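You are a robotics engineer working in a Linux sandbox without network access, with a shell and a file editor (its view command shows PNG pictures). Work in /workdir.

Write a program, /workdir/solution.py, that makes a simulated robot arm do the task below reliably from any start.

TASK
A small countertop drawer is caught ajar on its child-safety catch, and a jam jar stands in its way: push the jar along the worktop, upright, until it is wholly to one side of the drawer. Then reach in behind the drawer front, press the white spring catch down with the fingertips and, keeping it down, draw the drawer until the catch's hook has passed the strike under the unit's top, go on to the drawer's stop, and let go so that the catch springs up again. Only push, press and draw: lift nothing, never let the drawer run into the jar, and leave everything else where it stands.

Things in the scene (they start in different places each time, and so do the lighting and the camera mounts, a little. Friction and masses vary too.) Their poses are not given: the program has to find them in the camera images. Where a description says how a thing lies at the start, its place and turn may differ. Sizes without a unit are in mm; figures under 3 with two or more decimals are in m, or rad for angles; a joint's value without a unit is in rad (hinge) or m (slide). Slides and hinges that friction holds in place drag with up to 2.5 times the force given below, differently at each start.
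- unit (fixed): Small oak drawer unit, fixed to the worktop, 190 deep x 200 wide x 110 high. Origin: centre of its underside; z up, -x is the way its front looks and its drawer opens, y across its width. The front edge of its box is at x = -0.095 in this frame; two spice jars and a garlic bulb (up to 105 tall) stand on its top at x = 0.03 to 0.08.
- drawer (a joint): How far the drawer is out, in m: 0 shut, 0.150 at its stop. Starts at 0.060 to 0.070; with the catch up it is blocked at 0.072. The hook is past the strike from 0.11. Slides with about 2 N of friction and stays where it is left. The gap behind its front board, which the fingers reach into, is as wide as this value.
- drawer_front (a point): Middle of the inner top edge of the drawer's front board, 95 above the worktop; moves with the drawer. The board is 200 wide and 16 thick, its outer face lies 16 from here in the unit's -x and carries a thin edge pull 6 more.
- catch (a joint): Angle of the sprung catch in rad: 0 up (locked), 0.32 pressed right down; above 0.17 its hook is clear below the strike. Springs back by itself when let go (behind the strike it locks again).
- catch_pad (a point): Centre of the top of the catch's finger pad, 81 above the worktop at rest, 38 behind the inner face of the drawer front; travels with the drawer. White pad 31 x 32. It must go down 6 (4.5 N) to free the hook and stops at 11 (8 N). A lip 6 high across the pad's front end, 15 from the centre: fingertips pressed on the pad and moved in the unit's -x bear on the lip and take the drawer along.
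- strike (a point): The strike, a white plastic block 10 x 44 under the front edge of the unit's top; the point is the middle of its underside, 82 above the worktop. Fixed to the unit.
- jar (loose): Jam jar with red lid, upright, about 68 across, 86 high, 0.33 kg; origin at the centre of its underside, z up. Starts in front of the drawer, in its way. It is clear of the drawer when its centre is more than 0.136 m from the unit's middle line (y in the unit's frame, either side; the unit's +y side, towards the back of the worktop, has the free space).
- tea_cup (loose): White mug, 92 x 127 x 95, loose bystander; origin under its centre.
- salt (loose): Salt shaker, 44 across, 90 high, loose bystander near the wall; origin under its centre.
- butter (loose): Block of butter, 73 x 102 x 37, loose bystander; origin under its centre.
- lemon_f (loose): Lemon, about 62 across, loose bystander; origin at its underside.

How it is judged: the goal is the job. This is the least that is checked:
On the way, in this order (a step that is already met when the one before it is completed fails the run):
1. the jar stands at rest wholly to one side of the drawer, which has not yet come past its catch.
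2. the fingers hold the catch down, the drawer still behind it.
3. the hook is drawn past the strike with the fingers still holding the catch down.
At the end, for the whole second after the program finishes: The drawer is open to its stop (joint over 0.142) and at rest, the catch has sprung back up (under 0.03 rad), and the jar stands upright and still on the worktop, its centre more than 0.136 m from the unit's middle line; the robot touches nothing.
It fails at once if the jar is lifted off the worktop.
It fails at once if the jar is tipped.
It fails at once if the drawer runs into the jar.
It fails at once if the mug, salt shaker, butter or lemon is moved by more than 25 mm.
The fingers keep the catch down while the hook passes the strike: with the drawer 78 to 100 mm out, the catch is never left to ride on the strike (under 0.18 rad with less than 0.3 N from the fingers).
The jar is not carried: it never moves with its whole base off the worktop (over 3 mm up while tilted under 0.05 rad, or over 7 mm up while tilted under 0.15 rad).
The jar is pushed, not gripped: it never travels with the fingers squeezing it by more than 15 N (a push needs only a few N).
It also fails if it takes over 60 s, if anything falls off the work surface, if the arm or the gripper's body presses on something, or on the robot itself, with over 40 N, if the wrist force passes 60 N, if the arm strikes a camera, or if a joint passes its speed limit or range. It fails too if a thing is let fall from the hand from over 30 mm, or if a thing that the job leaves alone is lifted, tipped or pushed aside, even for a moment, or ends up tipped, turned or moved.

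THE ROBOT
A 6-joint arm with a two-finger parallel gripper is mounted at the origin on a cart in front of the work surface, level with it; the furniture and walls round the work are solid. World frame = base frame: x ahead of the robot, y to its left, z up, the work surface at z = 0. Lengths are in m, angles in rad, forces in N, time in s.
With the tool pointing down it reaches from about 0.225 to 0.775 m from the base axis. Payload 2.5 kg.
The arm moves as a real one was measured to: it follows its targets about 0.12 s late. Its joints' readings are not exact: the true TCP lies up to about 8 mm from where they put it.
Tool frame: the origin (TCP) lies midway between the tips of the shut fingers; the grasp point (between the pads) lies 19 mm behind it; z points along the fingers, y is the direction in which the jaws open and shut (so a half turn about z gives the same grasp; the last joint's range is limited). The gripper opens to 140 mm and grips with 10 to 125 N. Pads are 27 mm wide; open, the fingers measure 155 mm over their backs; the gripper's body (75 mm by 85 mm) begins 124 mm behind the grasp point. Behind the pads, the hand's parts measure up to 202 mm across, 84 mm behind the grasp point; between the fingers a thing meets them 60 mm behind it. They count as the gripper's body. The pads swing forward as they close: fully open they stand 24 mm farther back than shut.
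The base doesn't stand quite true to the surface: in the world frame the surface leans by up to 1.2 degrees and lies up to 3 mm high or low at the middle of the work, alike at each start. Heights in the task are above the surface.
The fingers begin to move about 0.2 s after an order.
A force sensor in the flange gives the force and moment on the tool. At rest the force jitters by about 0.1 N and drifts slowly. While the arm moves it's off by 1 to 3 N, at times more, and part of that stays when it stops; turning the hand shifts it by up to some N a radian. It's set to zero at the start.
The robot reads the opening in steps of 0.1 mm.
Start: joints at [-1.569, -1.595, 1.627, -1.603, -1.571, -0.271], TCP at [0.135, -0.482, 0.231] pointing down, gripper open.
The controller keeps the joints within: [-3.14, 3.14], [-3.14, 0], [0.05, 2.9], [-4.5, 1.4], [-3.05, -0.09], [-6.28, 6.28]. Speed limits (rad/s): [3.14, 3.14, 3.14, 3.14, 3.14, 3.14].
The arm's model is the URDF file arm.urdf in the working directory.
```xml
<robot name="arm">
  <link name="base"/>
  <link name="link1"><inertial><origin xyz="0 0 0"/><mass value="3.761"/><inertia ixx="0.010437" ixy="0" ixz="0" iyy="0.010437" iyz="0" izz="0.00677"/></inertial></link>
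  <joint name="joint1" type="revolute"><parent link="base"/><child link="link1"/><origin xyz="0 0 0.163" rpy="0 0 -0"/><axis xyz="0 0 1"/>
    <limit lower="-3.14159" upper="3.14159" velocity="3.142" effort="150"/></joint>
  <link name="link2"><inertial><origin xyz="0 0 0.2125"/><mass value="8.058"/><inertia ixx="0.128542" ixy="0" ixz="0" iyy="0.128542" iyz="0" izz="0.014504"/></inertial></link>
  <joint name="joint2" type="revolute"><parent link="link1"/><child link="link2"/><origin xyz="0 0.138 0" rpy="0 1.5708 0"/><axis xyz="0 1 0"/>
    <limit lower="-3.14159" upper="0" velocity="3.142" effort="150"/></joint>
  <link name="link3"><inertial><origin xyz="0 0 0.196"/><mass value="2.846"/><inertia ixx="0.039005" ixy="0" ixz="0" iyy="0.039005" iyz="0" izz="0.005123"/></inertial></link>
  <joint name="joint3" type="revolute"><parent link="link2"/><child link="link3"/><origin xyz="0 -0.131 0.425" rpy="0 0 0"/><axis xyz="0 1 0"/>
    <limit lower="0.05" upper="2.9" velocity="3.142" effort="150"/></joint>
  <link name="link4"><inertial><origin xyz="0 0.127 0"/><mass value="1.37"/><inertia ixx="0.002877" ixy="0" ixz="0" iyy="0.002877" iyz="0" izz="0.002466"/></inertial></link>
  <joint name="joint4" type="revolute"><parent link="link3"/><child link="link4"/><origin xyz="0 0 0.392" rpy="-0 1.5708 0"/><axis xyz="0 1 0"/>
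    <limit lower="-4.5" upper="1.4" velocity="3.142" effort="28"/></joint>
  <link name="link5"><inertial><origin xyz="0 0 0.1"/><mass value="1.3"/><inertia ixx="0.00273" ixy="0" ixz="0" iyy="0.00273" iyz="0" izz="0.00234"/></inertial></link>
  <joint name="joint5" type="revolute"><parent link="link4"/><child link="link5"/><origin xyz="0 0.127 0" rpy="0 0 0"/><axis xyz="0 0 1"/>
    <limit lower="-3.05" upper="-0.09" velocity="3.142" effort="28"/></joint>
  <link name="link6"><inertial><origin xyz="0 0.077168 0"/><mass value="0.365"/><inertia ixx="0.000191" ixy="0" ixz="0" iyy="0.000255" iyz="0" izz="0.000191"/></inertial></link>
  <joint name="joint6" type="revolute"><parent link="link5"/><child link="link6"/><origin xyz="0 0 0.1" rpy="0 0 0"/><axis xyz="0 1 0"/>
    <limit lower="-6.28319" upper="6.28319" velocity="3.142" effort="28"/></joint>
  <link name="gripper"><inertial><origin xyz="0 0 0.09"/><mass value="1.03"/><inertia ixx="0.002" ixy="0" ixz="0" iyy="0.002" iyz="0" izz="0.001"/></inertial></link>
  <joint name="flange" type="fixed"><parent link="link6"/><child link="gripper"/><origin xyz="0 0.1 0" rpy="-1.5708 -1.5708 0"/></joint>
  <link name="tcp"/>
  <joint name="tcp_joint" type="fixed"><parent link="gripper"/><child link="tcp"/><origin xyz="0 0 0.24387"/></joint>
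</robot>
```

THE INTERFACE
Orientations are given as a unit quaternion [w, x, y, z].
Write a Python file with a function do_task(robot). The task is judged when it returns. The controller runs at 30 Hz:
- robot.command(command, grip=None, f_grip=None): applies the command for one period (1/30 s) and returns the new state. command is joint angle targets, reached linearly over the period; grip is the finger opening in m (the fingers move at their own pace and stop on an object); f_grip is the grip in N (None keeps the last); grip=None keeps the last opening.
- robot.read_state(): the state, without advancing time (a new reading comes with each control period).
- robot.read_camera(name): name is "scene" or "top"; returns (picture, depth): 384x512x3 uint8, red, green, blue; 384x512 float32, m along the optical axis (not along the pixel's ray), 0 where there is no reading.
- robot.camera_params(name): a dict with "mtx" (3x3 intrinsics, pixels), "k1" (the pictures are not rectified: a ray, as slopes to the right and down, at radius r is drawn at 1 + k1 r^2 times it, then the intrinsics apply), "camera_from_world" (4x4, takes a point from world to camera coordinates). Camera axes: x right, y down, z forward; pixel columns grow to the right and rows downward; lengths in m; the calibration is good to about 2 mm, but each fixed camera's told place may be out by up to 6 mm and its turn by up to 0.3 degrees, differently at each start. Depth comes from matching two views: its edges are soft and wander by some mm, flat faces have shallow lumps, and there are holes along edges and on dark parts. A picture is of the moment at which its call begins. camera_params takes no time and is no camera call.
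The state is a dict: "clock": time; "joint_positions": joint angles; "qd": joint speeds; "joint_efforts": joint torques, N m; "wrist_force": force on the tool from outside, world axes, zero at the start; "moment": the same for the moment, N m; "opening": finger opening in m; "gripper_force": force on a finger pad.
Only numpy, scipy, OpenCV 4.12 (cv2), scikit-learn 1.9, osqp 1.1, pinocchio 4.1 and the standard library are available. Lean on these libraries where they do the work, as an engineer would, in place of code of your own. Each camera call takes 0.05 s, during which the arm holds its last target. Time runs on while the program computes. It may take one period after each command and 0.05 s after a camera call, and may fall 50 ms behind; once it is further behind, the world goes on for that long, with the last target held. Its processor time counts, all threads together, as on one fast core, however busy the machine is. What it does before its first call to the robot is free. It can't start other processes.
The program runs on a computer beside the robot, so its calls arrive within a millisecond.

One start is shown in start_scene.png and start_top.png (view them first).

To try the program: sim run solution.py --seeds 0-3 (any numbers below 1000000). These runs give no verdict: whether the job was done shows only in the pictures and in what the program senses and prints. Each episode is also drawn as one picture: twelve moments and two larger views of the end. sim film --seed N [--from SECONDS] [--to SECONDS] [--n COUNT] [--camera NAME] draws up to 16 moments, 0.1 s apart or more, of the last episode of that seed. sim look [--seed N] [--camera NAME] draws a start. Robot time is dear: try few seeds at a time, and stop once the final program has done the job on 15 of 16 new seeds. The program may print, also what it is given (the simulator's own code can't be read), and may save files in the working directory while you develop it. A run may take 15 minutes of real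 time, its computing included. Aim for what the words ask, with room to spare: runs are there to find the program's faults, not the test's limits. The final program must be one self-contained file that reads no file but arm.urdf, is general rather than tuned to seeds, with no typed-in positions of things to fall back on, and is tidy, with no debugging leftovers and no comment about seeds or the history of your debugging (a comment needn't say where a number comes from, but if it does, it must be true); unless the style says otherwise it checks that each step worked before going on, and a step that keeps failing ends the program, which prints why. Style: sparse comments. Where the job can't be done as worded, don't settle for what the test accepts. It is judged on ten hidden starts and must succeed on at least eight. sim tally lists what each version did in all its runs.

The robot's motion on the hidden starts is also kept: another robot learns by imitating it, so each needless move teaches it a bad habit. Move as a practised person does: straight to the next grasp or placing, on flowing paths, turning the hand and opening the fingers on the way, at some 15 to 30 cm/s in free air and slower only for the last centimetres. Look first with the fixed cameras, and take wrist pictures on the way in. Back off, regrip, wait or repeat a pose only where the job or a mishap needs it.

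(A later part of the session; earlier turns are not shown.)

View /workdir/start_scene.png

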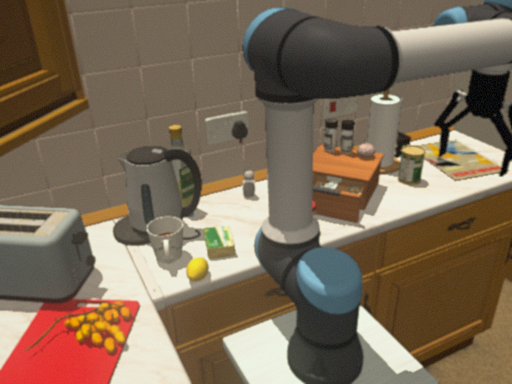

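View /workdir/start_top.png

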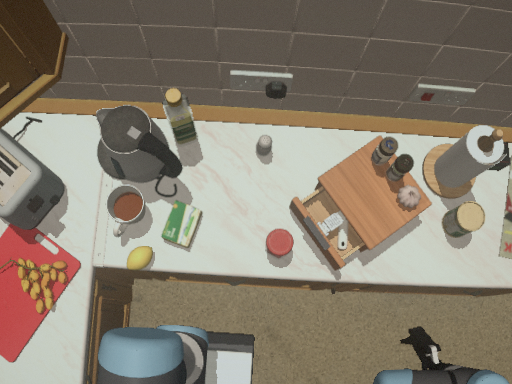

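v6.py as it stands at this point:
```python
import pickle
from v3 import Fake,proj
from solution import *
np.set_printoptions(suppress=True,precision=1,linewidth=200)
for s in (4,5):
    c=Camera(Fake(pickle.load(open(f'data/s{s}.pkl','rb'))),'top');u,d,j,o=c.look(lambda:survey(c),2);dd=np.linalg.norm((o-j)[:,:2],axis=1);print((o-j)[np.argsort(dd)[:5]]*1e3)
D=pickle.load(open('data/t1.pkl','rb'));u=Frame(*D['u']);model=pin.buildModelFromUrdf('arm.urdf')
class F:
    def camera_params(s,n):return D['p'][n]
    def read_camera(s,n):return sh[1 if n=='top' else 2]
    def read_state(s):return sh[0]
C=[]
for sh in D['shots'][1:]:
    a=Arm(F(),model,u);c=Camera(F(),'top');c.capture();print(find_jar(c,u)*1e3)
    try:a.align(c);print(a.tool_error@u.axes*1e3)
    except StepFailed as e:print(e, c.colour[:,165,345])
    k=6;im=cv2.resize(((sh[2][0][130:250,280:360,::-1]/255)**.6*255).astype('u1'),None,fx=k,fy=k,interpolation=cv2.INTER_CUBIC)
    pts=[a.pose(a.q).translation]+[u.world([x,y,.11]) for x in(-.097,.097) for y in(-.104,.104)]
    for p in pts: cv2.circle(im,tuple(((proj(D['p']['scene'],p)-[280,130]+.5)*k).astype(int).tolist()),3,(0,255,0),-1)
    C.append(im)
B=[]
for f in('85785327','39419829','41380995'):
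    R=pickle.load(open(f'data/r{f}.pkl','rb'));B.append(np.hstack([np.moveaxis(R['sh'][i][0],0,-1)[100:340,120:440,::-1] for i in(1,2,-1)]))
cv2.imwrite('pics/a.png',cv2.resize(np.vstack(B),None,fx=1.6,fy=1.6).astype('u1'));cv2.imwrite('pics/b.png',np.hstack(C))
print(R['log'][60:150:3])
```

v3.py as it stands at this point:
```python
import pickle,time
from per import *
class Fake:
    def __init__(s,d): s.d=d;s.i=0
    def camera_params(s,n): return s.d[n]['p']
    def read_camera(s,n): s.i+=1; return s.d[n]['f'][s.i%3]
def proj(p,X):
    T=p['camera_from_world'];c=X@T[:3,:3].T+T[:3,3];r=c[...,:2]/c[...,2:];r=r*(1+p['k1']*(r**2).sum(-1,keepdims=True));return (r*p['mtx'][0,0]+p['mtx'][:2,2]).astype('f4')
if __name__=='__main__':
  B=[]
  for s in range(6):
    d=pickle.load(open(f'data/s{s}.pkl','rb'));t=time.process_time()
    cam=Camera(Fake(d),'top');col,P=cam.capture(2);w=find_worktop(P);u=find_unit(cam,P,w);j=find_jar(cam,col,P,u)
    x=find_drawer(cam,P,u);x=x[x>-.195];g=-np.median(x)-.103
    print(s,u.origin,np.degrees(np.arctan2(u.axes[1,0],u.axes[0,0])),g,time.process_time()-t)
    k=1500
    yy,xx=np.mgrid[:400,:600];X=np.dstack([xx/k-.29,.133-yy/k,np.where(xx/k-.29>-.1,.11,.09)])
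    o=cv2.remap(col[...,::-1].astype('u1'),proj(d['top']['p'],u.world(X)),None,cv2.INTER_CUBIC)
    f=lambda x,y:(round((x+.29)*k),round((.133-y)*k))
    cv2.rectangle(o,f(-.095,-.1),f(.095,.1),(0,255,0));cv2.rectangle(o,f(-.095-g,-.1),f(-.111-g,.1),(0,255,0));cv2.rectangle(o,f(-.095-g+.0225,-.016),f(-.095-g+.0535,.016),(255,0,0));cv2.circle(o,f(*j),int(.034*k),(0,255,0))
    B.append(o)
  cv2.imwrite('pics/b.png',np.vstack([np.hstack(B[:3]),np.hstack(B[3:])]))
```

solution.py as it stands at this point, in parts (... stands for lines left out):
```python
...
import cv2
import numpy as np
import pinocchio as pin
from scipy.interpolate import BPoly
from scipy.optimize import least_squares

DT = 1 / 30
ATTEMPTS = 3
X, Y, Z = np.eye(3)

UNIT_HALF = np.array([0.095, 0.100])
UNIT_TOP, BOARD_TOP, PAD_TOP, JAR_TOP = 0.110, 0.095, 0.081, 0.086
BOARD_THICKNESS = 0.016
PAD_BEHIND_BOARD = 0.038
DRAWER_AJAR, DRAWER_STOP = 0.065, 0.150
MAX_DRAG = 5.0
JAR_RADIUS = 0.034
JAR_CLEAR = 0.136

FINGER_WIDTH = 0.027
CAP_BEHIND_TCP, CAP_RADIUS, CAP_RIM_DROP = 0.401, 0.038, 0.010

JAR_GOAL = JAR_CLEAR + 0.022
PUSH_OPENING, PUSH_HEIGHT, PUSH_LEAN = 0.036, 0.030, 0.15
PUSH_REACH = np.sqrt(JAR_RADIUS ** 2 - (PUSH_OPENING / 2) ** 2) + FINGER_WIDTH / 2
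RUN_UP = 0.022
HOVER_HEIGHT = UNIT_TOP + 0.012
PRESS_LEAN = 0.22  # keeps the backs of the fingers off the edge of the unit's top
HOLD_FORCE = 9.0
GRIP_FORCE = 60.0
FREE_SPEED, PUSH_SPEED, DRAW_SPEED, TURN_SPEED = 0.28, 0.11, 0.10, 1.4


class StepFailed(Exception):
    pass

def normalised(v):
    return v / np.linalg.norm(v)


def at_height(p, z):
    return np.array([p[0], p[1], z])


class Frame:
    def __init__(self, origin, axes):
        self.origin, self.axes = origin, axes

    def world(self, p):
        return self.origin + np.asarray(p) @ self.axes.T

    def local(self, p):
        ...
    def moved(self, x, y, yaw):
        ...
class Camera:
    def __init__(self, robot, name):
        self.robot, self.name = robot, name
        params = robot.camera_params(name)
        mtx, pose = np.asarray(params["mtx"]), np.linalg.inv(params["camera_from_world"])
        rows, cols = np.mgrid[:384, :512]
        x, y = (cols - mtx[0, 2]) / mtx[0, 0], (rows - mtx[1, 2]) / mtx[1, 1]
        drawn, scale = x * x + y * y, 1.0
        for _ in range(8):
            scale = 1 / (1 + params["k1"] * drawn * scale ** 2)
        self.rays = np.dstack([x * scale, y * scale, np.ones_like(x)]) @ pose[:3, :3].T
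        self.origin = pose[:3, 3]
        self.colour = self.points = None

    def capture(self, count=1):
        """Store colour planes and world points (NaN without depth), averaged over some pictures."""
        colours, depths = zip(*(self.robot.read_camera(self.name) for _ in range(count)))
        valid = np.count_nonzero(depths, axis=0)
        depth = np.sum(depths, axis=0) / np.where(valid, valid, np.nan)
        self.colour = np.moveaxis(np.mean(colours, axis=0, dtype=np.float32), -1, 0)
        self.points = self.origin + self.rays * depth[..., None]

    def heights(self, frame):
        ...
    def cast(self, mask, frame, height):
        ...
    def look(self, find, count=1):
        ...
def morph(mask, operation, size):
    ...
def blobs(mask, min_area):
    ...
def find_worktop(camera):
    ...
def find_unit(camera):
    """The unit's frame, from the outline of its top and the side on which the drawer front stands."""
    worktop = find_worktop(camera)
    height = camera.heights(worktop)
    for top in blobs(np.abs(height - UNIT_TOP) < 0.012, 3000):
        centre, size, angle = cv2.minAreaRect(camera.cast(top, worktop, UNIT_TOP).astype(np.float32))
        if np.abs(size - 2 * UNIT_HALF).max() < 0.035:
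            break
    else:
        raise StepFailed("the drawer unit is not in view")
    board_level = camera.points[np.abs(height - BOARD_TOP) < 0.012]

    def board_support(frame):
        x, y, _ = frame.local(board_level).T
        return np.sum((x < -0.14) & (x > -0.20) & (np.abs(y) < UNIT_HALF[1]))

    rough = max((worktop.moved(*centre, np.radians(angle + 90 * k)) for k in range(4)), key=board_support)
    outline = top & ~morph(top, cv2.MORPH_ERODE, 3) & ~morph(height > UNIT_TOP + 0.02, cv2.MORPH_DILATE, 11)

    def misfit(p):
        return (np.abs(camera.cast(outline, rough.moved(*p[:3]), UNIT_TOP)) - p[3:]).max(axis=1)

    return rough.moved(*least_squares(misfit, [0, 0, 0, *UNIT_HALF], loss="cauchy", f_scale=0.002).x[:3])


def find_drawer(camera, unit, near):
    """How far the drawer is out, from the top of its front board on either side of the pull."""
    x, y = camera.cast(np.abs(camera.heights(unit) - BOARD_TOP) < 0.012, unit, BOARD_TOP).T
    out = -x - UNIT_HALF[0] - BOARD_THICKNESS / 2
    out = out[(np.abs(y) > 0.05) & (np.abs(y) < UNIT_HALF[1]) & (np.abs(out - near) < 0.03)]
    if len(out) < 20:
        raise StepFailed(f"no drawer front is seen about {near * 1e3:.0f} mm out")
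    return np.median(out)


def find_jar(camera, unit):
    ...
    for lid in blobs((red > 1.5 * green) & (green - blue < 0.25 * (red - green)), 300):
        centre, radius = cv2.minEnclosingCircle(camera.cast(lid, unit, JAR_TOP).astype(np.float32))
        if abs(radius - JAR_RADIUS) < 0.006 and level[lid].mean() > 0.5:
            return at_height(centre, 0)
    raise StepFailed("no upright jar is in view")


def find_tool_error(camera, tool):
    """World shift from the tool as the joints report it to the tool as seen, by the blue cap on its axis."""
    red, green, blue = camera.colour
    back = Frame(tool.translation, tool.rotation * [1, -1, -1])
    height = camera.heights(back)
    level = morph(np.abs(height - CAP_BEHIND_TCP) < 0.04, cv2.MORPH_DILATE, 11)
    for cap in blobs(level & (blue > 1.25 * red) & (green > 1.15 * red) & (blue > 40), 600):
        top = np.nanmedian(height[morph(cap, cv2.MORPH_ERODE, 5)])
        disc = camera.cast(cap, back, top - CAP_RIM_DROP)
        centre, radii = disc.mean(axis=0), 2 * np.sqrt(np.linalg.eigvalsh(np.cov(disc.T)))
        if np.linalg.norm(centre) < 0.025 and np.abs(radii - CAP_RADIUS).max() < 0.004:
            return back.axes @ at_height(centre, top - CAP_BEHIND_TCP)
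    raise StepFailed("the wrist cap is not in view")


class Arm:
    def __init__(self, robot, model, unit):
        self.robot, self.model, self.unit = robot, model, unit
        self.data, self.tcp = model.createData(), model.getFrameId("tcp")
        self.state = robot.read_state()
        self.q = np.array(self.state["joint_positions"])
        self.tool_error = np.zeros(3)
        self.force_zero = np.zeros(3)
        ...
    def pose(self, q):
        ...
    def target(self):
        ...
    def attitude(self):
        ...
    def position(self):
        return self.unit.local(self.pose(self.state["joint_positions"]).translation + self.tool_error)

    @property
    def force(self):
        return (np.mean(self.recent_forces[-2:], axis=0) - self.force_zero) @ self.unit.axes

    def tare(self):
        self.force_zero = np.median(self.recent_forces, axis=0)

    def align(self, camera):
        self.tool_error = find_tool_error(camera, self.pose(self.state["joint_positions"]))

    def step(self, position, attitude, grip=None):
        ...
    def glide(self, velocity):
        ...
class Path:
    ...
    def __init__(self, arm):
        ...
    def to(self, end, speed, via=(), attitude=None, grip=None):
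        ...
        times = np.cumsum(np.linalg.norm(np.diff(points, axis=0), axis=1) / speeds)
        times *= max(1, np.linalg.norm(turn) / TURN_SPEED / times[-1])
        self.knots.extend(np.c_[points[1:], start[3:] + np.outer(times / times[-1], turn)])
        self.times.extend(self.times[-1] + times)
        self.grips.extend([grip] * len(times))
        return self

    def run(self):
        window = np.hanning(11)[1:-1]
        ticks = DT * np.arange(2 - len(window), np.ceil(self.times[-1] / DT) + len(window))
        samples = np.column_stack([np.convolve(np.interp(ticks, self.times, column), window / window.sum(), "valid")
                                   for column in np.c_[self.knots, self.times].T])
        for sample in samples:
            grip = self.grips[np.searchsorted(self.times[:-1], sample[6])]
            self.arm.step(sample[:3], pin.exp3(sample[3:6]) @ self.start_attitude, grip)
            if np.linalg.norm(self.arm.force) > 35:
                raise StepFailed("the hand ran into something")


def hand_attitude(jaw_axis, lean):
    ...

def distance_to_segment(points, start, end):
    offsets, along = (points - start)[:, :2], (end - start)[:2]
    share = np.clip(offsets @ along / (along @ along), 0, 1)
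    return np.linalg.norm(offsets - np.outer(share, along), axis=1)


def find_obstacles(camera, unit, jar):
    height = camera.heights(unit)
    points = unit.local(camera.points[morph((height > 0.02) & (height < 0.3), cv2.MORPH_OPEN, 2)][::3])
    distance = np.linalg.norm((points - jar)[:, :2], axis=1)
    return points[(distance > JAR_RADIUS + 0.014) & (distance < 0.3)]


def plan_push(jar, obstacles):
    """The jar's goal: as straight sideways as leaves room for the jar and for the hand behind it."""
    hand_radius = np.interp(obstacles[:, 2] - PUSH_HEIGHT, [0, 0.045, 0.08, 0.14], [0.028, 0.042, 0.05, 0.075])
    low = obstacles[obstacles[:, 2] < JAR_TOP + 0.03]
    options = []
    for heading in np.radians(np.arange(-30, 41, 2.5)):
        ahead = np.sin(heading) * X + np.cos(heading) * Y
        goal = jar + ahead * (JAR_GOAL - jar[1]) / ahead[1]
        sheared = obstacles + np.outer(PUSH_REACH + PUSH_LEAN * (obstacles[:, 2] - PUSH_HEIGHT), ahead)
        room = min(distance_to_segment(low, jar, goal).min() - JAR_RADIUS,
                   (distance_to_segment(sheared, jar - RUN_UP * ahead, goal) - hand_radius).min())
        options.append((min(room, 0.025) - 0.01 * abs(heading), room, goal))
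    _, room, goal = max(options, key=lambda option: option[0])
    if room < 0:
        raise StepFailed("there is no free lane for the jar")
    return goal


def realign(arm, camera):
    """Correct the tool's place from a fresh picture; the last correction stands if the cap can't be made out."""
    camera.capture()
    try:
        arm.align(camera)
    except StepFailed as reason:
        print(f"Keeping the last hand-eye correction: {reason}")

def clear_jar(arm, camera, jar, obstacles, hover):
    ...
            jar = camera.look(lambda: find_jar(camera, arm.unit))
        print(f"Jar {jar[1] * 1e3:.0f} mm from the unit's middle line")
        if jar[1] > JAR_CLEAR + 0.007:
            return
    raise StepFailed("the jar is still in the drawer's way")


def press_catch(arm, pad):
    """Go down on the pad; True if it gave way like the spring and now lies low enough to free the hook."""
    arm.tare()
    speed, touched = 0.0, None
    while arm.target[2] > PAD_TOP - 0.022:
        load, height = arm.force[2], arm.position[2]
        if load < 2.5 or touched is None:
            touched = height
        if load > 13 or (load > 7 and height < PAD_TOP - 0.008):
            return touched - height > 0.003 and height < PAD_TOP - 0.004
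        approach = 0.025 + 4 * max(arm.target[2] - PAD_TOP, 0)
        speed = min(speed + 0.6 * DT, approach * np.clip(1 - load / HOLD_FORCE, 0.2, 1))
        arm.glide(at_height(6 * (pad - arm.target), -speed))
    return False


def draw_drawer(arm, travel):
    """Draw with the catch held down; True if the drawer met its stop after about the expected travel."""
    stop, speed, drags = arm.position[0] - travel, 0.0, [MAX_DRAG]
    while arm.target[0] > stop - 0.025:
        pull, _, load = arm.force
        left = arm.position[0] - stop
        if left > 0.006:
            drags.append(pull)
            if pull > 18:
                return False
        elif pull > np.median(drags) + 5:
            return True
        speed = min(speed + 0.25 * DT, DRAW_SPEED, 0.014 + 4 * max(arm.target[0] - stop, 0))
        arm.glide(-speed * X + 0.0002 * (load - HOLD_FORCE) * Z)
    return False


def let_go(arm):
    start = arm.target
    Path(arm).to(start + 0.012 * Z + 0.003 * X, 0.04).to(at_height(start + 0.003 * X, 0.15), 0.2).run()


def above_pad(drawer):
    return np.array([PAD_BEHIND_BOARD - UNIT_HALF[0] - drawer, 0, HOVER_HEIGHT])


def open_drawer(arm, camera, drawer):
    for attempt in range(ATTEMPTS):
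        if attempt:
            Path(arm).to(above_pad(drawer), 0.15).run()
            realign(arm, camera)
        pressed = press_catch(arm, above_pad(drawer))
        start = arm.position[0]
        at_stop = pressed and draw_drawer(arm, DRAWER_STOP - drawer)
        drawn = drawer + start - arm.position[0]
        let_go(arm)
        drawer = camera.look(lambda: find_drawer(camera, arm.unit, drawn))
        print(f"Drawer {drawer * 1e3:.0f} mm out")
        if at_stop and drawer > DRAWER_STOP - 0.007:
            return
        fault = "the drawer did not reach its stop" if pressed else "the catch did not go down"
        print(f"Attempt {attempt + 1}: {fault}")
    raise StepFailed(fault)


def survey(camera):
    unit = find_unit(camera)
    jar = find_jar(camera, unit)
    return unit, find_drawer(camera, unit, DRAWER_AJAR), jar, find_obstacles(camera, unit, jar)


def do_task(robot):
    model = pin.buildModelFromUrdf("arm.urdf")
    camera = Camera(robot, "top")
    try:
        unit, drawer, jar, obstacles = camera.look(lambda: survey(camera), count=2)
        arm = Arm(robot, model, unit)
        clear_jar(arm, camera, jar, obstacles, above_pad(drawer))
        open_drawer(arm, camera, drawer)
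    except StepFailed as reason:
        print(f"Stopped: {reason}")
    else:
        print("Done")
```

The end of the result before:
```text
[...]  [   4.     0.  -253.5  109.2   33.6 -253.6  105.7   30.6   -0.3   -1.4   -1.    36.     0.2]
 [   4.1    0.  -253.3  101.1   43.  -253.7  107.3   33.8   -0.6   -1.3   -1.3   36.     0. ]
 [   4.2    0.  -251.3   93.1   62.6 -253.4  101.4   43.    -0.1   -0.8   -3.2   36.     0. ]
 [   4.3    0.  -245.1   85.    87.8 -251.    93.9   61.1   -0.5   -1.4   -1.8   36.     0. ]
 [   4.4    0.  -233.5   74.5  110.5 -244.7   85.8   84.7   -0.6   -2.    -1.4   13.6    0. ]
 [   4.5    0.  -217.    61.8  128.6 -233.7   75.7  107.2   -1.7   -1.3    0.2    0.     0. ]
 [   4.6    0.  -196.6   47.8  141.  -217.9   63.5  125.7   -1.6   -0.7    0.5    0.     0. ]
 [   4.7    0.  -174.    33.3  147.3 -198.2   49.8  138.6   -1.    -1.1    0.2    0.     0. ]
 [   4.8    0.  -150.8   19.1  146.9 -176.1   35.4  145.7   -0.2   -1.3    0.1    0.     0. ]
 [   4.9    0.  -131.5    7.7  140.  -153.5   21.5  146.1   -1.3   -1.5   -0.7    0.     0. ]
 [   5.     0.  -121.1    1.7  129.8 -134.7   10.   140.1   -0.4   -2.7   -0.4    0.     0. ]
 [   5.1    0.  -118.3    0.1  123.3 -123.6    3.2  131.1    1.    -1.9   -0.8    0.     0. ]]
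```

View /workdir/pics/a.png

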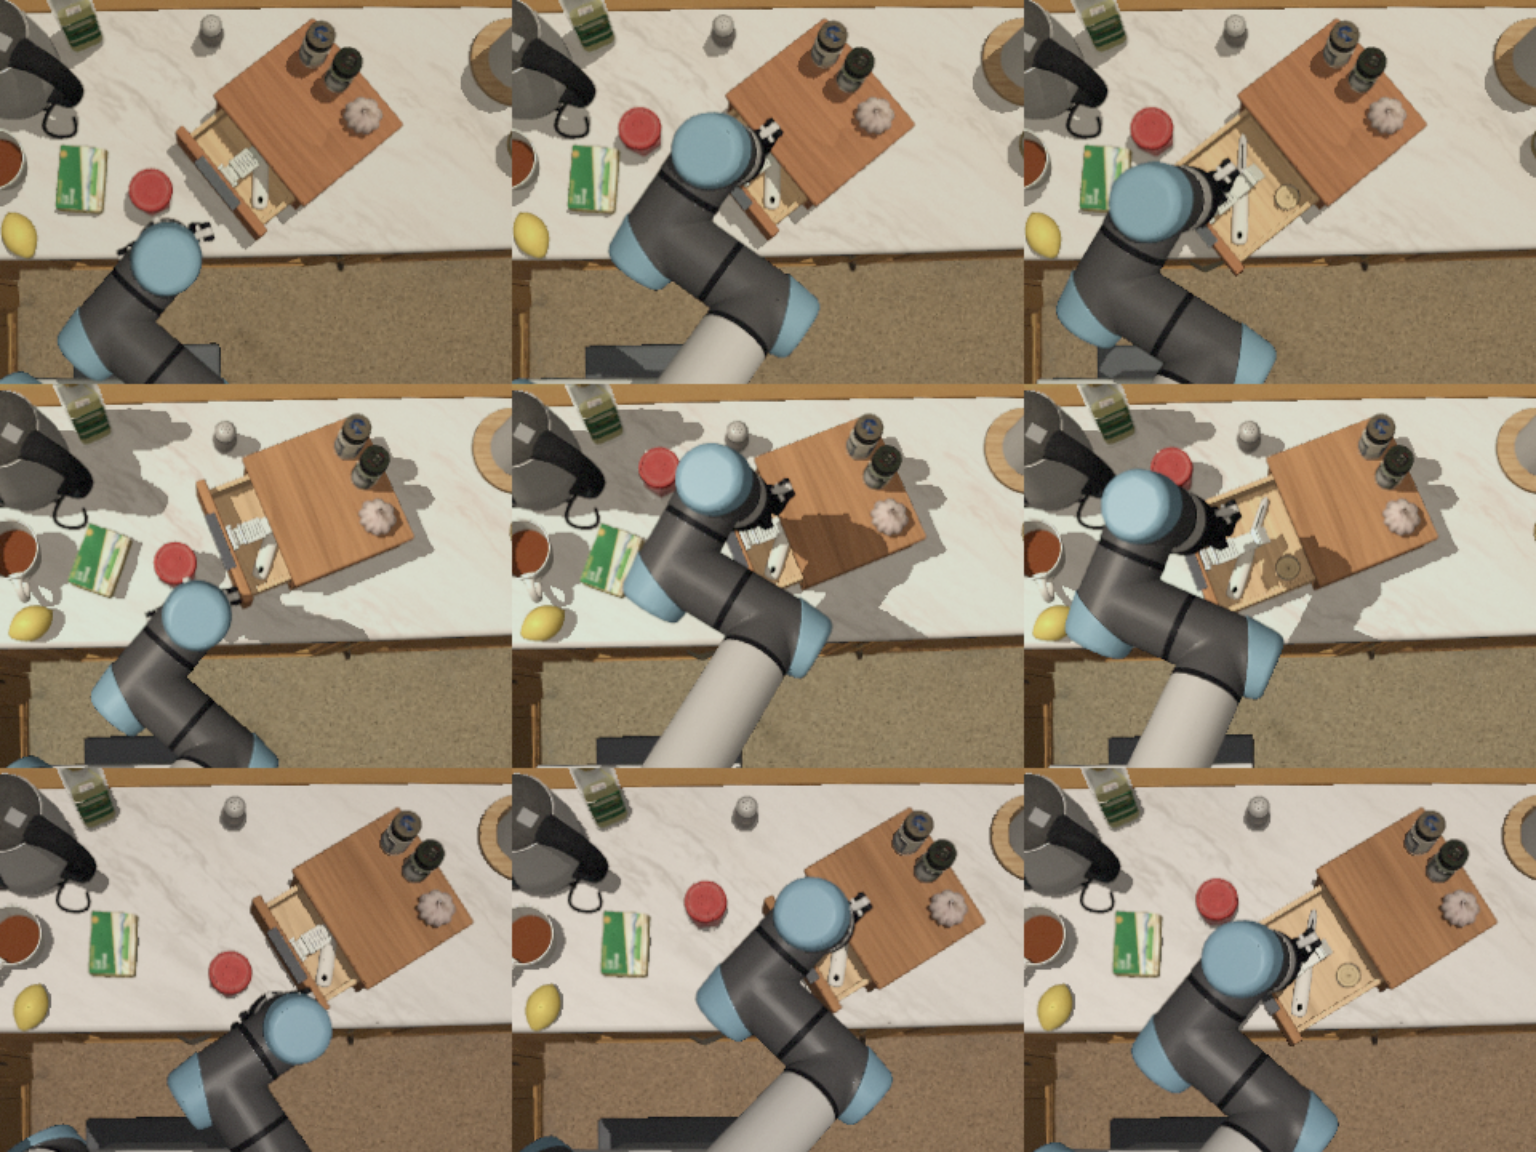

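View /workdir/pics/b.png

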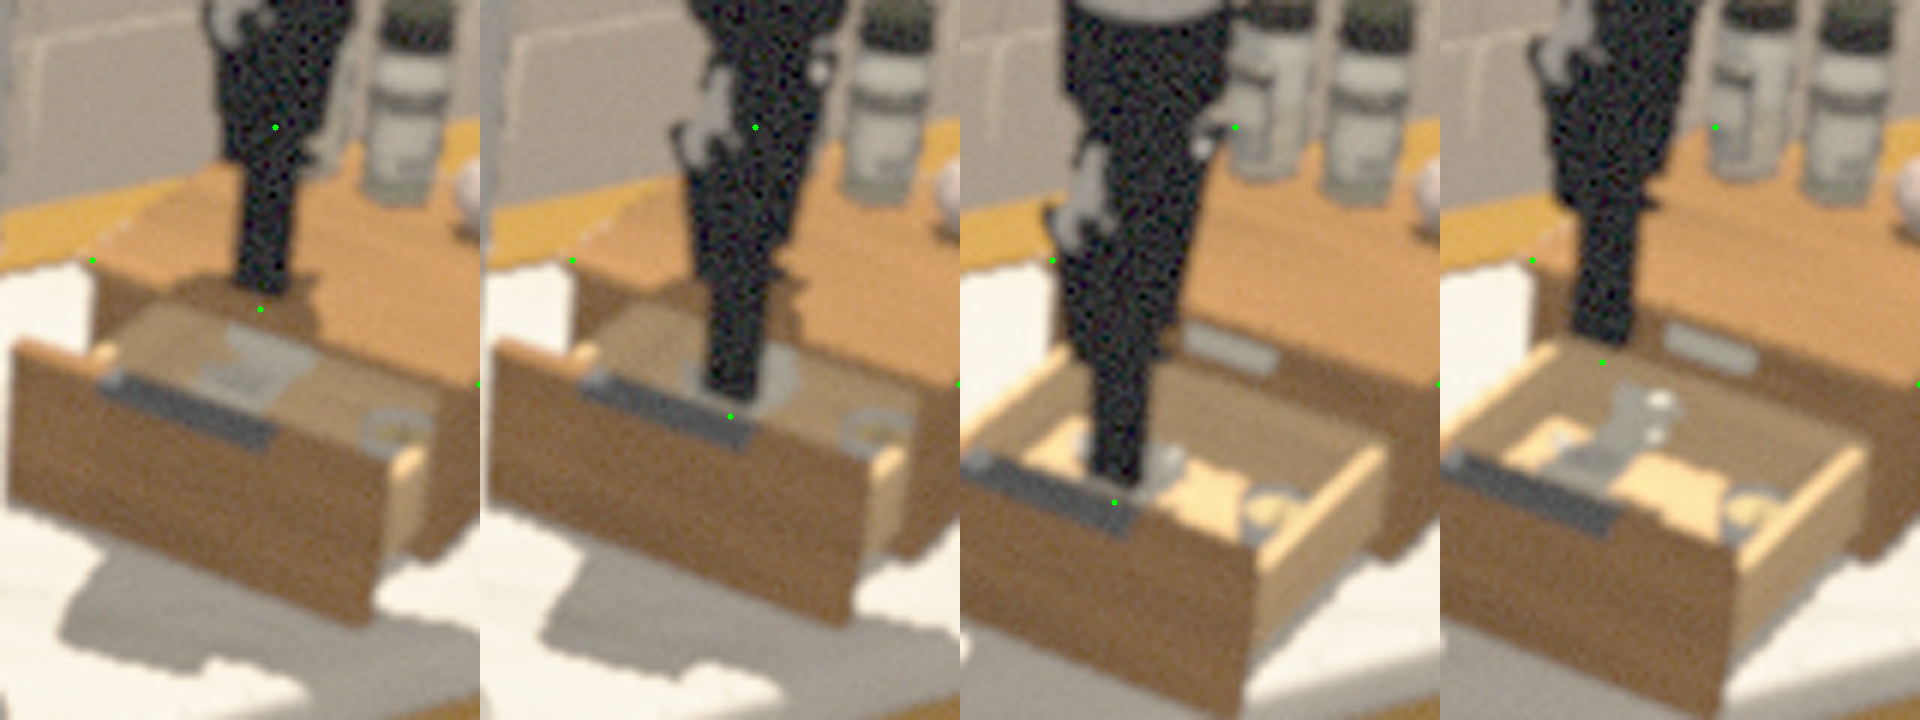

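```bash
cd /workdir; sed -i 's/(blue > 1.25 \* red) & (green > 1.15 \* red)/(blue > 1.15 * red) \& (green > 1.1 * red)/' solution.py; cat > v7.py <<'E'
import pickle
from v3 import Fake,proj
from solution import *
np.set_printoptions(suppress=True,precision=1,linewidth=200)
class F:
    def camera_params(s,n):return R['p'][n]
for f in('85785327','39419829','41380995'):
    R=pickle.load(open(f'data/r{f}.pkl','rb'));u=Frame(*R['u']);L=R['log'];c=Camera(F(),'top');c.colour,c.points=R['sh'][2]
    p=L[L[:,1]==0][-1,5:8]
    try:print('cap',find_tool_error(c,pin.SE3(u.axes@hand_attitude(X,-PRESS_LEAN*Y),u.world(p)))@u.axes*1e3,p,L[L[:,1]==0][-1,2:5])
    except StepFailed as e:print(e)
    c.colour,c.points=R['sh'][-1];p=L[-1,5:8]
    try:print('cap end',find_tool_error(c,pin.SE3(u.axes@hand_attitude(X,-PRESS_LEAN*Y),u.world(p)))@u.axes*1e3)
    except StepFailed as e:print(e)
    if f!='39419829':print(L[L[:,1]>0][::3])
c=Camera(Fake(pickle.load(open(f'data/s4.pkl','rb'))),'top');u,d,j,o=c.look(lambda:survey(c),2);print(j*1e3,o[np.argsort(distance_to_segment(o,j,j+.1*Y))[:8]]*1e3)
E
python v7.py
```

```text
the wrist cap is not in view
the wrist cap is not in view
[[   5.4    1.  -119.4    0.   121.3 -119.8    0.2  122.5   -0.8    0.5   -0.8    0.     0. ]
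 [   5.5    1.  -119.4    0.   115.3 -119.4    0.1  120.9   -0.6    0.5    0.3    0.     0. ]
 [   5.6    1.  -119.4    0.   103.9 -119.2    0.1  115.3   -0.4    1.5    1.     0.     0. ]
 [   5.7    1.  -119.4    0.    94.2 -119.3    0.   105.3   -0.4    0.8   -0.2    0.     0. ]
 [   5.8    1.  -119.4    0.    87.4 -119.4   -0.    95.7   -1.1    0.7   -0.5    0.     0. ]
 [   5.9    1.  -119.4    0.    83.  -119.5   -0.    88.6   -0.5    0.8   -0.6    0.     0. ]
 [   6.     1.  -119.4    0.    80.1 -119.5   -0.    83.8   -1.1    0.3   -0.7    0.     0. ]
 [   6.1    1.  -119.4   -0.    77.6 -119.5   -0.    80.6   -0.2    0.6   -0.     0.     0. ]
 [   6.2    1.  -119.4    0.    75.1 -119.4    0.    77.9   -0.4    0.6   -0.3   -0.     0.3]
 [   6.3    1.  -119.4   -0.    73.  -119.3    0.    75.7   -2.4    0.2    3.6    0.     2.1]
 [   6.4    1.  -119.4    0.    71.8 -119.2    0.1   73.7   -4.8   -0.4    6.9    0.     3.7]
 [   6.5    2.  -119.7    0.    71.4 -119.1    0.1   72.6   -5.3    0.1    9.6    0.     4.4]
 [   6.6    2.  -122.2    0.    71.4 -119.4    0.1   72.3   -2.3    0.2    9.1   -0.     4.8]
 [   6.7    2.  -127.2    0.    71.4 -121.1    0.1   72.6    4.6    0.7    6.7   -0.     4.7]
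 [   6.8    2.  -134.7    0.    71.4 -125.8    0.1   72.5    5.3   -0.1    6.1   -0.     4.7]
 [   6.9    2.  -144.4    0.    71.3 -133.     0.    72.5    5.     0.5    5.    -0.     4.7]
 [   7.     2.  -154.4    0.    71.2 -142.2    0.    72.4    4.5   -0.3    6.    -0.     4.7]
 [   7.1    2.  -164.4    0.    71.2 -152.     0.    72.3    5.3   -0.6    5.5   -0.     4.8]
 [   7.2    2.  -174.4    0.    71.1 -162.    -0.    72.3    4.1   -0.8    6.    -0.     4.9]
 [   7.3    2.  -184.4    0.    71.  -171.9   -0.    72.2    5.4   -1.5    5.6   -0.     4.9]
 [   7.4    2.  -193.4    0.    71.  -181.9   -0.1   72.1    4.6   -1.9    6.6   -0.     5. ]
 [   7.5    2.  -199.3    0.    70.9 -190.6   -0.1   72.     4.2   -1.7    6.7   -0.     5.1]
 [   7.6    2.  -203.1    0.    70.9 -196.9   -0.1   72.     3.8   -2.3    6.2   -0.     5.2]
 [   7.7    2.  -205.6    0.    70.8 -201.1   -0.1   72.     4.5   -2.     6.7   -0.     5.3]
 [   7.8    2.  -207.2    0.    70.8 -203.8   -0.1   71.9    4.1   -1.9    7.8   -0.     5.5]
 [   7.9    2.  -208.6    0.    70.7 -205.7   -0.1   71.9    4.    -2.1    7.5   -0.     5.6]
 [   8.     2.  -210.     0.    70.7 -207.    -0.1   71.9    7.4   -1.7    6.4   -0.     6.4]
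 [   8.1    3.  -210.5    0.    70.8 -207.4   -0.1   72.4   17.6   -0.7    1.7   -0.     8.4]
 [   8.2    3.  -210.1    0.    72.4 -207.5   -0.1   72.9   21.4   -0.    -0.1   -0.     9.4]
 [   8.3    3.  -209.2    0.    75.9 -207.3   -0.2   74.3   20.7    0.1   -2.2   -0.     8.9]
 [   8.4    3.  -208.3    0.    80.2 -207.1   -0.2   77.    18.6    0.5   -7.8   -0.     8.2]
 [   8.5    3.  -207.6    0.    89.9 -207.4   -0.3   80.6   11.5    0.8   -9.3   -0.     4. ]
 [   8.6    3.  -207.5    0.   107.5 -207.9   -0.1   89.6   -0.9    0.3   -2.6   -0.     0. ]
 [   8.7    3.  -207.5    0.   127.4 -207.5   -0.   105.8   -1.1    0.4   -1.7   -0.     0. ]
 [   8.8    3.  -207.5    0.   143.7 -207.3    0.1  124.8    0.     1.2   -1.3   -0.     0. ]
 [   8.9    3.  -207.5    0.   149.7 -207.1    0.2  140.5   -0.5    0.2    0.2   -0.     0. ]]
the wrist cap is not in view
the wrist cap is not in view
the wrist cap is not in view
the wrist cap is not in view
[[   8.5    1.  -118.     0.   121.3 -118.5    0.2  122.5   -0.4    0.2   -0.1    0.     0. ]
 [   8.6    1.  -118.    -0.   115.3 -118.     0.1  121.    -0.6    0.7    0.2    0.     0. ]
 [   8.7    1.  -118.    -0.   103.8 -117.8    0.1  115.3   -0.8    0.4    0.9    0.     0. ]
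 [   8.8    1.  -118.    -0.    94.4 -117.9    0.   105.3   -0.8    0.5   -0.3    0.     0. ]
 [   8.9    1.  -118.    -0.    87.6 -118.    -0.    95.8   -0.7   -0.1   -0.2    0.     0. ]
 [   9.     1.  -118.     0.    83.1 -118.1   -0.    88.7    0.1    0.9   -0.5    0.     0. ]
 [   9.1    1.  -118.     0.    80.2 -118.1   -0.    83.9   -0.9    1.    -0.5    0.     0. ]
 [   9.2    1.  -118.    -0.    77.7 -118.    -0.    80.7   -0.2    0.4   -0.1    0.     0. ]
 [   9.3    1.  -118.    -0.    75.2 -118.    -0.    78.    -0.5    0.1    0.     0.     0. ]
 [   9.4    1.  -118.     0.    72.8 -118.1    0.    75.5   -2.    -0.2    1.6    0.     0.9]
 [   9.5    1.  -118.     0.    71.  -118.1    0.    73.2   -3.5   -0.2    4.     0.     1.8]
 [   9.6    1.  -118.     0.    69.7 -118.1    0.1   71.4   -4.1    0.2    5.1    0.     2.1]
 [   9.7    1.  -118.     0.    68.8 -118.1    0.1   70.1   -5.1    0.1    6.4    0.     2.6]
 [   9.8    1.  -118.     0.    68.2 -118.     0.1   69.3   -4.9    0.1    7.4    0.     2.9]
 [   9.9    2.  -119.7    0.    68.1 -118.1    0.1   68.7   -4.4   -0.2    7.2    0.     3. ]
 [  10.     2.  -123.9    0.    68.1 -119.     0.1   68.9    4.8    0.3    4.    -0.     2.2]
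 [  10.1    2.  -130.5    0.    68.  -122.7    0.    68.9    4.9    1.2    2.6   -0.     2.2]
 [  10.2    2.  -139.7    0.    67.8 -129.1    0.    68.8    5.8    0.6    3.2   -0.     2.2]
 [  10.3    2.  -149.7    0.    67.7 -137.7    0.    68.7    6.7    0.2    3.    -0.     2.3]
 [  10.4    2.  -159.7    0.    67.6 -147.5    0.    68.6    5.2   -0.5    2.7   -0.     2.3]
 [  10.5    2.  -169.7   -0.    67.5 -157.4    0.    68.5    5.1   -0.8    2.9   -0.     2.3]
 [  10.6    2.  -179.7   -0.    67.4 -167.4    0.    68.4    5.2    0.1    3.2   -0.     2.4]
 [  10.7    2.  -189.6   -0.    67.3 -177.4   -0.    68.3    5.7   -0.8    2.8   -0.     2.4]
 [  10.8    2.  -196.9   -0.    67.1 -187.    -0.    68.2    5.2   -0.4    2.9   -0.     2.5]
 [  10.9    2.  -201.6   -0.    67.  -194.5   -0.    68.     4.3   -0.9    3.6   -0.     2.5]
 [  11.     2.  -204.7   -0.    66.9 -199.7   -0.1   67.9    4.6   -0.7    3.8   -0.     2.6]
 [  11.1    2.  -206.8   -0.    66.8 -203.    -0.    67.9    4.8   -0.8    3.6   -0.     2.6]
 [  11.2    2.  -208.2    0.    66.7 -205.3   -0.    67.7    4.7   -0.4    3.8   -0.     2.7]
 [  11.3    2.  -209.6    0.    66.6 -206.9   -0.    67.6    4.9   -1.2    3.9   -0.     2.7]
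 [  11.4    2.  -211.     0.    66.5 -208.4   -0.    67.5    4.6   -0.5    4.    -0.     2.8]
 [  11.5    2.  -212.4    0.    66.4 -209.6   -0.    67.4    6.6   -0.5    2.8   -0.     2.7]
 [  11.6    2.  -213.8    0.    66.3 -210.9    0.    67.4    6.7   -0.3    3.3   -0.     2.9]
 [  11.7    2.  -215.2    0.    66.2 -212.2    0.    67.4    7.7    0.1    3.6   -0.     3.1]
 [  11.8    2.  -216.6    0.    66.  -213.5    0.    67.3    8.6    0.     3.5   -0.     3.3]
 [  11.9    2.  -218.     0.    65.9 -214.7    0.1   67.4   10.4    0.1    4.    -0.     4. ]
 [  12.     3.  -217.9    0.    66.4 -215.5    0.1   67.6   11.7    0.7    4.9   -0.     4.5]
 [  12.1    3.  -217.3    0.    68.7 -216.     0.    68.     9.8    0.3    3.8   -0.     3.5]
 [  12.2    3.  -216.4    0.    72.4 -215.9    0.    69.8    7.7    0.7    3.1   -0.     2.9]
 [  12.3    3.  -215.5    0.    77.7 -215.5    0.    72.9    4.5    0.1    2.7   -0.     1.7]
 [  12.4    3.  -215.     0.    90.3 -215.6   -0.1   78.     0.4    0.3   -1.1   -0.     0. ]
 [  12.5    3.  -215.     0.   109.4 -215.3   -0.1   89.7   -0.5    0.1   -2.3   -0.     0. ]
 [  12.6    3.  -215.     0.   129.3 -214.9    0.   107.3    0.1    0.6   -0.8   -0.     0. ]
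 [  12.7    3.  -215.     0.   144.8 -214.7    0.1  126.5   -0.4    0.6   -0.2   -0.     0. ]
 [  12.8    3.  -215.     0.   149.8 -214.6    0.2  141.7   -0.5    0.6    0.6   -0.     0. ]]
[-252.4   55.4    0. ] [[-247.7  191.2   39.4]
 [-250.5  192.1   21.9]
 [-245.   191.9   23.8]
 [-250.6  192.6   11.1]
 [-247.   192.5   43.3]
 [-242.6  191.6   11.3]
 [-252.6  193.    31.8]
 [-249.   193.7   51.6]]
```

```bash
cd /workdir; cat > v7.py <<'E'
import pickle
from solution import *
np.set_printoptions(suppress=True,precision=1,linewidth=200)
class F:
    def camera_params(s,n):return R['p'][n]
for f in('85785327','39419829','41380995'):
    R=pickle.load(open(f'data/r{f}.pkl','rb'));u=Frame(*R['u']);L=R['log'];c=Camera(F(),'top')
    for i,p in((2,L[L[:,1]==0][-1,5:8]),(-1,L[-1,5:8])):
        c.colour,c.points=R['sh'][i]
        try:print(f,'cap',find_tool_error(c,pin.SE3(u.axes@hand_attitude(X,-PRESS_LEAN*Y),u.world(p/1e3)))@u.axes*1e3)
        except StepFailed as e:print(e)
    P=u.local(c.points).reshape(-1,3)*1e3;P=P[(abs(P[:,1])<14)&(P[:,2]>40)&(P[:,2]<110)]
    print([(x,len(q),round(np.median(q))) for x in range(-260,-130,10) for q in [P[abs(P[:,0]-x)<5,2]] if len(q)])
E
python v7.py
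```

```text
85785327 cap [-3.  -5.   3.3]
the wrist cap is not in view
[(-260, 1, 76), (-220, 5, 77), (-210, 13, 72), (-200, 27, 76), (-190, 27, 79), (-180, 35, 78), (-170, 42, 77), (-160, 53, 82), (-150, 43, 90), (-140, 35, 80)]
39419829 cap [ 6.3 -2.7  7.8]
the wrist cap is not in view
[(-260, 46, 93), (-250, 39, 95), (-240, 45, 88), (-230, 48, 81), (-220, 39, 82), (-210, 34, 79), (-200, 38, 81), (-190, 46, 80), (-180, 51, 76), (-170, 45, 77), (-160, 42, 79), (-150, 38, 89), (-140, 30, 83)]
41380995 cap [ 5.7 -6.2  4.5]
41380995 cap [ 4.9 -4.9  4.8]
[(-190, 1, 106), (-180, 16, 77), (-170, 22, 71), (-160, 31, 83), (-150, 29, 94), (-140, 24, 85)]
```

```bash
cd /workdir; python - <<'E'
import re
s=open('solution.py').read()
def rep(a,b):
    global s
    assert s.count(a)==1,a
    s=s.replace(a,b)
def fn(name,new):
    global s
    s,n=re.subn(r'^def %s\(.*?\n\n\n(?=def |class )'%name,lambda m:new.strip('\n')+'\n\n\n' if new else '',s,flags=re.S|re.M);assert n==1,name
rep("JAR_GOAL = JAR_CLEAR + 0.022\n","JAR_MARGIN = 0.022\n")
rep("HOLD_FORCE = 9.0\n","HOLD_LOAD = 8.5\n")
rep("PAD_BEHIND_BOARD = 0.038\n","PAD_BEHIND_BOARD, PAD_TRAVEL = 0.038, 0.011\nPAD_SWING = 0.35  # the pad's forward travel per unit of downward travel\n")
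rep("""    return rough.moved(*least_squares(misfit, [0, 0, 0, *UNIT_HALF], loss="cauchy", f_scale=0.002).x[:3])
""","""    fit = least_squares(misfit, [0, 0, 0, *UNIT_HALF], loss="cauchy", f_scale=0.002).x
    return rough.moved(*fit[:3]).moved(TOP_CENTRE_TO_ORIGIN, 0, 0)
""")
rep("BOARD_THICKNESS = 0.016\n","TOP_CENTRE_TO_ORIGIN = 0.002\nBOARD_THICKNESS = 0.016\n")
fn('find_drawer','''
def find_drawer(camera, unit):
    """How far the drawer stands ajar, from the top of its front board on either side of the pull."""
    x, y = camera.cast(np.abs(camera.heights(unit) - BOARD_TOP) < 0.012, unit, BOARD_TOP).T
    out = -x - UNIT_HALF[0] - BOARD_THICKNESS / 2
    out = out[(np.abs(y) > 0.05) & (np.abs(y) < UNIT_HALF[1]) & (np.abs(out - DRAWER_AJAR) < 0.03)]
    if len(out) < 20:
        raise StepFailed("the drawer front is not in view")
    return np.median(out)


def confirm_open(camera, unit):
    """With the drawer open and the catch up, the hook shows in front of the unit, higher than the pad."""
    x, y, z = unit.local(camera.points[np.abs(camera.heights(unit) - PAD_TOP) < 0.03]).T
    behind_pad = x - pad_centre(DRAWER_STOP)[0]
    z = z[(np.abs(y) < 0.012) & (behind_pad > 0.04) & (behind_pad < 0.07)]
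    if np.sum(z > PAD_TOP + 0.003) < 12:
        raise StepFailed("the raised hook of the open drawer is not seen")
''')
fn('find_tool_error','''
def find_tool_error(camera, tool):
    """World shift from the tool as the joints report it to the tool as seen, by the blue cap on its axis."""
    red, _, blue = camera.colour
    blueness = (blue - red) / (blue + red + 30)
    back = Frame(tool.translation, tool.rotation * [1, -1, -1])
    height = camera.heights(back)
    face = np.abs(height - CAP_BEHIND_TCP) < 0.025
    face[face] = np.linalg.norm(camera.cast(face, back, CAP_BEHIND_TCP), axis=1) < 0.7 * CAP_RADIUS
    if face.sum() > 100:
        top = np.median(height[face])
        for cap in blobs(morph(face, cv2.MORPH_DILATE, 41) & (blueness > np.median(blueness[face]) - 0.06), 600):
            disc = camera.cast(cap, back, top - CAP_RIM_DROP)
            centre, radii = disc.mean(axis=0), 2 * np.sqrt(np.linalg.eigvalsh(np.cov(disc.T)))
            if np.linalg.norm(centre) < 0.022 and np.abs(radii - CAP_RADIUS).max() < 0.004:
                return back.axes @ at_height(centre, top - CAP_BEHIND_TCP)
    raise StepFailed("the wrist cap is not in view")
''')
rep("0.401, 0.038, 0.010","0.401, 0.037, 0.010")
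rep("class Frame:",'''def pad_centre(drawer):
    return np.array([PAD_BEHIND_BOARD - UNIT_HALF[0] - drawer, 0, PAD_TOP])


class Frame:''')
rep('''    def tare(self):''','''    @property
    def catch_load(self):
        """The force along the pad's swing: drawing helps to hold the catch down."""
        return self.force @ (Z + PAD_SWING * X)

    def tare(self):''')
rep('''        self.tool_error = find_tool_error(camera, self.pose(self.state["joint_positions"]))
''','''        try:
            self.tool_error = camera.look(
                lambda: find_tool_error(camera, self.pose(camera.state["joint_positions"])))
        except StepFailed as reason:
            print(f"Going on with the given calibration: {reason}")
''')
rep("self.colour = self.points = None","self.colour = self.points = self.state = None")
rep("        colours, depths = zip","        self.state = self.robot.read_state()\n        colours, depths = zip")
fn('find_obstacles','''
def find_obstacles(camera, unit, jar):
    height = camera.heights(unit)
    solid = morph((height > 0.02) & (height < 0.3), cv2.MORPH_OPEN, 3)
    solid[solid] = np.linalg.norm(camera.cast(solid, unit, JAR_TOP) - jar[:2], axis=1) > JAR_RADIUS + 0.012
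    points = unit.local(camera.points[solid][::3])
    distance = np.linalg.norm((points - jar)[:, :2], axis=1)
    return points[(distance > JAR_RADIUS + 0.012) & (distance < 0.26)]
''')
fn('plan_push','''
def plan_push(jar, obstacles):
    """The jar's goal: well past the drawer, and as straight sideways as leaves room for jar and hand."""
    above_tips = obstacles[:, 2] - PUSH_HEIGHT
    hand_radius = np.interp(above_tips, [0, 0.045, 0.08, 0.14], [0.028, 0.036, 0.05, 0.075])
    low = obstacles[obstacles[:, 2] < JAR_TOP + 0.015]
    options = []
    for heading in np.radians(np.arange(-30, 41, 3)):
        ahead = np.sin(heading) * X + np.cos(heading) * Y
        # Shifted so that the leaning hand's axis falls on the jar's.
        shifted = obstacles + np.outer(PUSH_REACH + PUSH_LEAN * above_tips, ahead)
        for margin in JAR_MARGIN * np.array([1, 0.8, 0.6]):
            goal = jar + ahead * (JAR_CLEAR + margin - jar[1]) / ahead[1]
            room = min(distance_to_segment(low, jar, goal).min() - JAR_RADIUS,
                       (distance_to_segment(shifted, jar - RUN_UP * ahead, goal) - hand_radius).min())
            options.append((min(room, margin) - 0.008 * abs(heading), room, goal))
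    _, room, goal = max(options, key=lambda option: option[0])
    if room < 0:
        raise StepFailed("there is no free lane for the jar")
    return goal
''')
fn('realign','')
fn('above_pad','')
fn('clear_jar','''
def press_line(drawer, height):
    """The fingertips' way in: along the leaning fingers to the pad, then along the pad's swing."""
    above = height - PAD_TOP
    return pad_centre(drawer) + above * Z + (PRESS_BEHIND_CENTRE + min(-PRESS_LEAN * above, PAD_SWING * above)) * X


def clear_jar(arm, camera, jar, obstacles, hover):
    """Push the jar, cradled against the part-open fingers, and swing on to hover over the catch."""
    for _ in range(ATTEMPTS):
        goal = plan_push(jar, obstacles)
        ahead = normalised(goal - jar)
        across = np.cross(ahead, Z)
        touch, end = (at_height(p - PUSH_REACH * ahead, PUSH_HEIGHT) for p in (jar, goal))
        behind = touch - RUN_UP * ahead
        Path(arm).to(behind, [FREE_SPEED] * 5 + [0.12], via=[at_height(behind - 0.07 * ahead, 0.15)],
                     attitude=hand_attitude(across, PUSH_LEAN * across), grip=PUSH_OPENING).run()
        arm.align(camera)

        path = Path(arm).to(touch, 0.06).to(end, [0.06] + [PUSH_SPEED] * 4 + [0.06]).arrive()
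        path.to(end - 0.018 * ahead + 0.012 * Z, 0.13)
        path.to(hover, [FREE_SPEED] * 4 + [0.1], via=[at_height(end - 0.04 * ahead, 0.17), at_height(hover, 0.165)],
                attitude=hand_attitude(X, -PRESS_LEAN * Y), grip=0.0).run()

        jar = camera.look(lambda: find_jar(camera, arm.unit))
        print(f"Jar {jar[1] * 1e3:.0f} mm from the unit's middle line")
        if jar[1] > JAR_CLEAR + 0.005:
            # The cradled jar shows where the fingertips really were.
            arm.tool_error = arm.tool_error + arm.unit.axes @ np.clip(0.7 * (jar - goal), -0.007, 0.007)
            return
    raise StepFailed("the jar is still in the drawer's way")
''')
rep("HOLD_LOAD =","PRESS_BEHIND_CENTRE = 0.004  # puts the fingertips' lower, front edge near the pad's centre\nHOLD_LOAD =")
fn('press_catch','''
def press_catch(arm, drawer):
    """Go down on the pad; True if it gave way like the spring and lies low enough to free the hook."""
    arm.tare()
    speed, touched = 0.0, arm.position[2]
    while arm.target[2] > PAD_TOP - PAD_TRAVEL - 0.015:
        load, height = arm.catch_load, arm.position[2]
        if load < 2.5 or height > PAD_TOP + 0.012:
            touched = height + np.clip(load, 0, 2.5) / PAD_STIFFNESS
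        depth = touched - height
        if load > HOLD_LOAD - 0.5 or depth > PAD_TRAVEL - 0.001:
            return depth > 0.007
        approach = 0.028 + 4 * max(arm.target[2] - PAD_TOP, 0)
        speed = min(speed + 0.6 * DT, approach * np.clip(1.1 - load / HOLD_LOAD, 0.2, 1))
        arm.glide(at_height(15 * (press_line(drawer, arm.target[2]) - arm.target), -speed))
    return False
''')
rep("PAD_BEHIND_BOARD, PAD_TRAVEL = 0.038, 0.011","PAD_BEHIND_BOARD, PAD_TRAVEL, PAD_STIFFNESS = 0.038, 0.011, 730.0")
rep("""        pull, _, load = arm.force
        left = arm.position[0] - stop
        if left > 0.006:""","""        pull = arm.force[0]
        if arm.position[0] > stop + 0.007:""")
rep("np.median(drags) + 5","np.median(drags) + 4")
rep("0.0002 * (load - HOLD_FORCE) * Z","0.0002 * (arm.catch_load - HOLD_LOAD) * Z")
fn('let_go','''
def let_go(arm):
    """Ease the pull and rise with the pad, so that the drawer stays put, then leave the drawer."""
    released = arm.position + 0.012 * (Z + PAD_SWING * X)
    Path(arm).to(released, 0.04).to(at_height(released - 0.008 * X, 0.14), 0.2).run()
''')
fn('open_drawer','''
def open_drawer(arm, camera, drawer):
    for attempt in range(1, ATTEMPTS + 1):
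        fault = "the catch did not go down"
        if press_catch(arm, drawer):
            start = arm.position[0]
            fault = None if draw_drawer(arm, DRAWER_STOP - drawer) else "the drawer did not meet its stop"
            drawer = min(drawer + start - arm.position[0], DRAWER_STOP)
        let_go(arm)
        if fault is None:
            camera.look(lambda: confirm_open(camera, arm.unit))
            return
        print(f"Attempt {attempt}: {fault}")
        if attempt < ATTEMPTS:
            Path(arm).to(press_line(drawer, HOVER_HEIGHT), 0.15).run()
            arm.align(camera)
    raise StepFailed(fault)
''')
rep("find_drawer(camera, unit, DRAWER_AJAR)","find_drawer(camera, unit)")
rep("above_pad(drawer))","press_line(drawer, HOVER_HEIGHT))")
rep('''    def run(self):''','''    def arrive(self):
        """Keep the blend into the next leg from cutting the last one short."""
        self.knots.append(self.knots[-1])
        self.times.append(self.times[-1] + 0.1)
        self.grips.append(None)
        return self

    def run(self):''')
open('solution.py','w').write(s)
E
sed -i 's/SH.append((s.colour,s.points))/SH.append((s.colour,s.points.astype("f4"),s.state))/' mkdbg.sh; sed -i 's/^import pickle,time/import pickle,time\nnp.set_printoptions(suppress=True)/' mkdbg.sh; sh mkdbg.sh; rm data/r*.pkl; sim run dbg.py --seeds 1-4
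```

```text
seed 1: ran (10.83 s)
  peaks (forces smoothed over 0.04 s; joint_speed as a share of its limit): {'wrist_N': 10.84, 'joint_speed': 0.25}
  printed:
      find_jar [-252.9   51.8    0. ]
      survey ([536.4, -288.1, -4.4], -53, 64.5)
      plan_push ([-212.2, 158.0, 0.0], 21.8)
      find_tool_error [-6.1  1.8  3.1]
      find_jar [-210.5  149.1    0. ]
    Jar 149 mm from the unit's middle line
      press_catch True [-120.     0.    72.7] [-4.8 -0.5  9.8] touch z 80.7
      draw_drawer True [-211.5    0.1   72.2] [9.1 0.2 5.2] minFz 4.4 maxz 72.4
    Done
    data/r39394714.pkl
seed 2: ran (10.97 s)
  peaks (forces smoothed over 0.04 s; joint_speed as a share of its limit): {'wrist_N': 11.03, 'joint_speed': 0.22}
  printed:
      find_jar [-249.2   -1.6    0. ]
      survey ([546.2, -317.3, -1.3], -69, 66.7)
      plan_push ([-232.4, 158.0, 0.0], 28.5)
      find_tool_error [0.3 4.4 6.6]
      find_jar [-230.   150.8    0. ]
    Jar 151 mm from the unit's middle line
      press_catch True [-122.7    0.1   71.4] [-3.4 -2.2  9.2] touch z 79.6
      draw_drawer True [-208.3    0.4   70.8] [8.9 1.1 4. ] minFz 4.0 maxz 71.1
    Done
    data/r54260020.pkl
seed 3: ran (10.63 s)
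  peaks (forces smoothed over 0.04 s; joint_speed as a share of its limit): {'wrist_N': 11.63, 'joint_speed': 0.28}
  printed:
      find_jar [-255.3   21.6    0. ]
      survey ([524.3, -398.9, -4.9], -60, 62.7)
      plan_push ([-255.3, 158.0, 0.0], 44.4)
      find_tool_error [1.8 1.2 5.4]
      find_jar [-248.   144.3    0. ]
    Jar 144 mm from the unit's middle line
      press_catch True [-117.9    0.1   73.6] [-5.7 -0.8 10.2] touch z 82.9
      draw_drawer True [-209.6    0.1   73. ] [8.8 0.2 4.3] minFz 3.9 maxz 73.4
    Done
    data/r39786790.pkl
seed 4: ran (10.57 s)
  peaks (forces smoothed over 0.04 s; joint_speed as a share of its limit): {'wrist_N': 11.66, 'joint_speed': 0.26}
  printed:
      find_jar [-255.3   53.5    0. ]
      survey ([535.4, -422.0, -12.0], -69, 66.0)
      plan_push ([-210.8, 153.6, 0.0], 15.8)
    Going on with the given calibration: the wrist cap is not in view
      find_jar [-214.8  143.1    0. ]
    Jar 143 mm from the unit's middle line
      press_catch True [-121.3    0.2   73.9] [-4.2 -1.3  9.7] touch z 82.0
      draw_drawer True [-208.2    0.2   73.4] [9.1 1.1 4.9] minFz 3.9 maxz 73.7
    Done
    data/r85477726.pkl
seed 1 drawn, picture: /workdir/pics/film_14_1.png
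seed 2 drawn, picture: /workdir/pics/film_14_2.png
seed 3 drawn, picture: /workdir/pics/film_14_3.png
seed 4 drawn, picture: /workdir/pics/film_14_4.png
4 run
```

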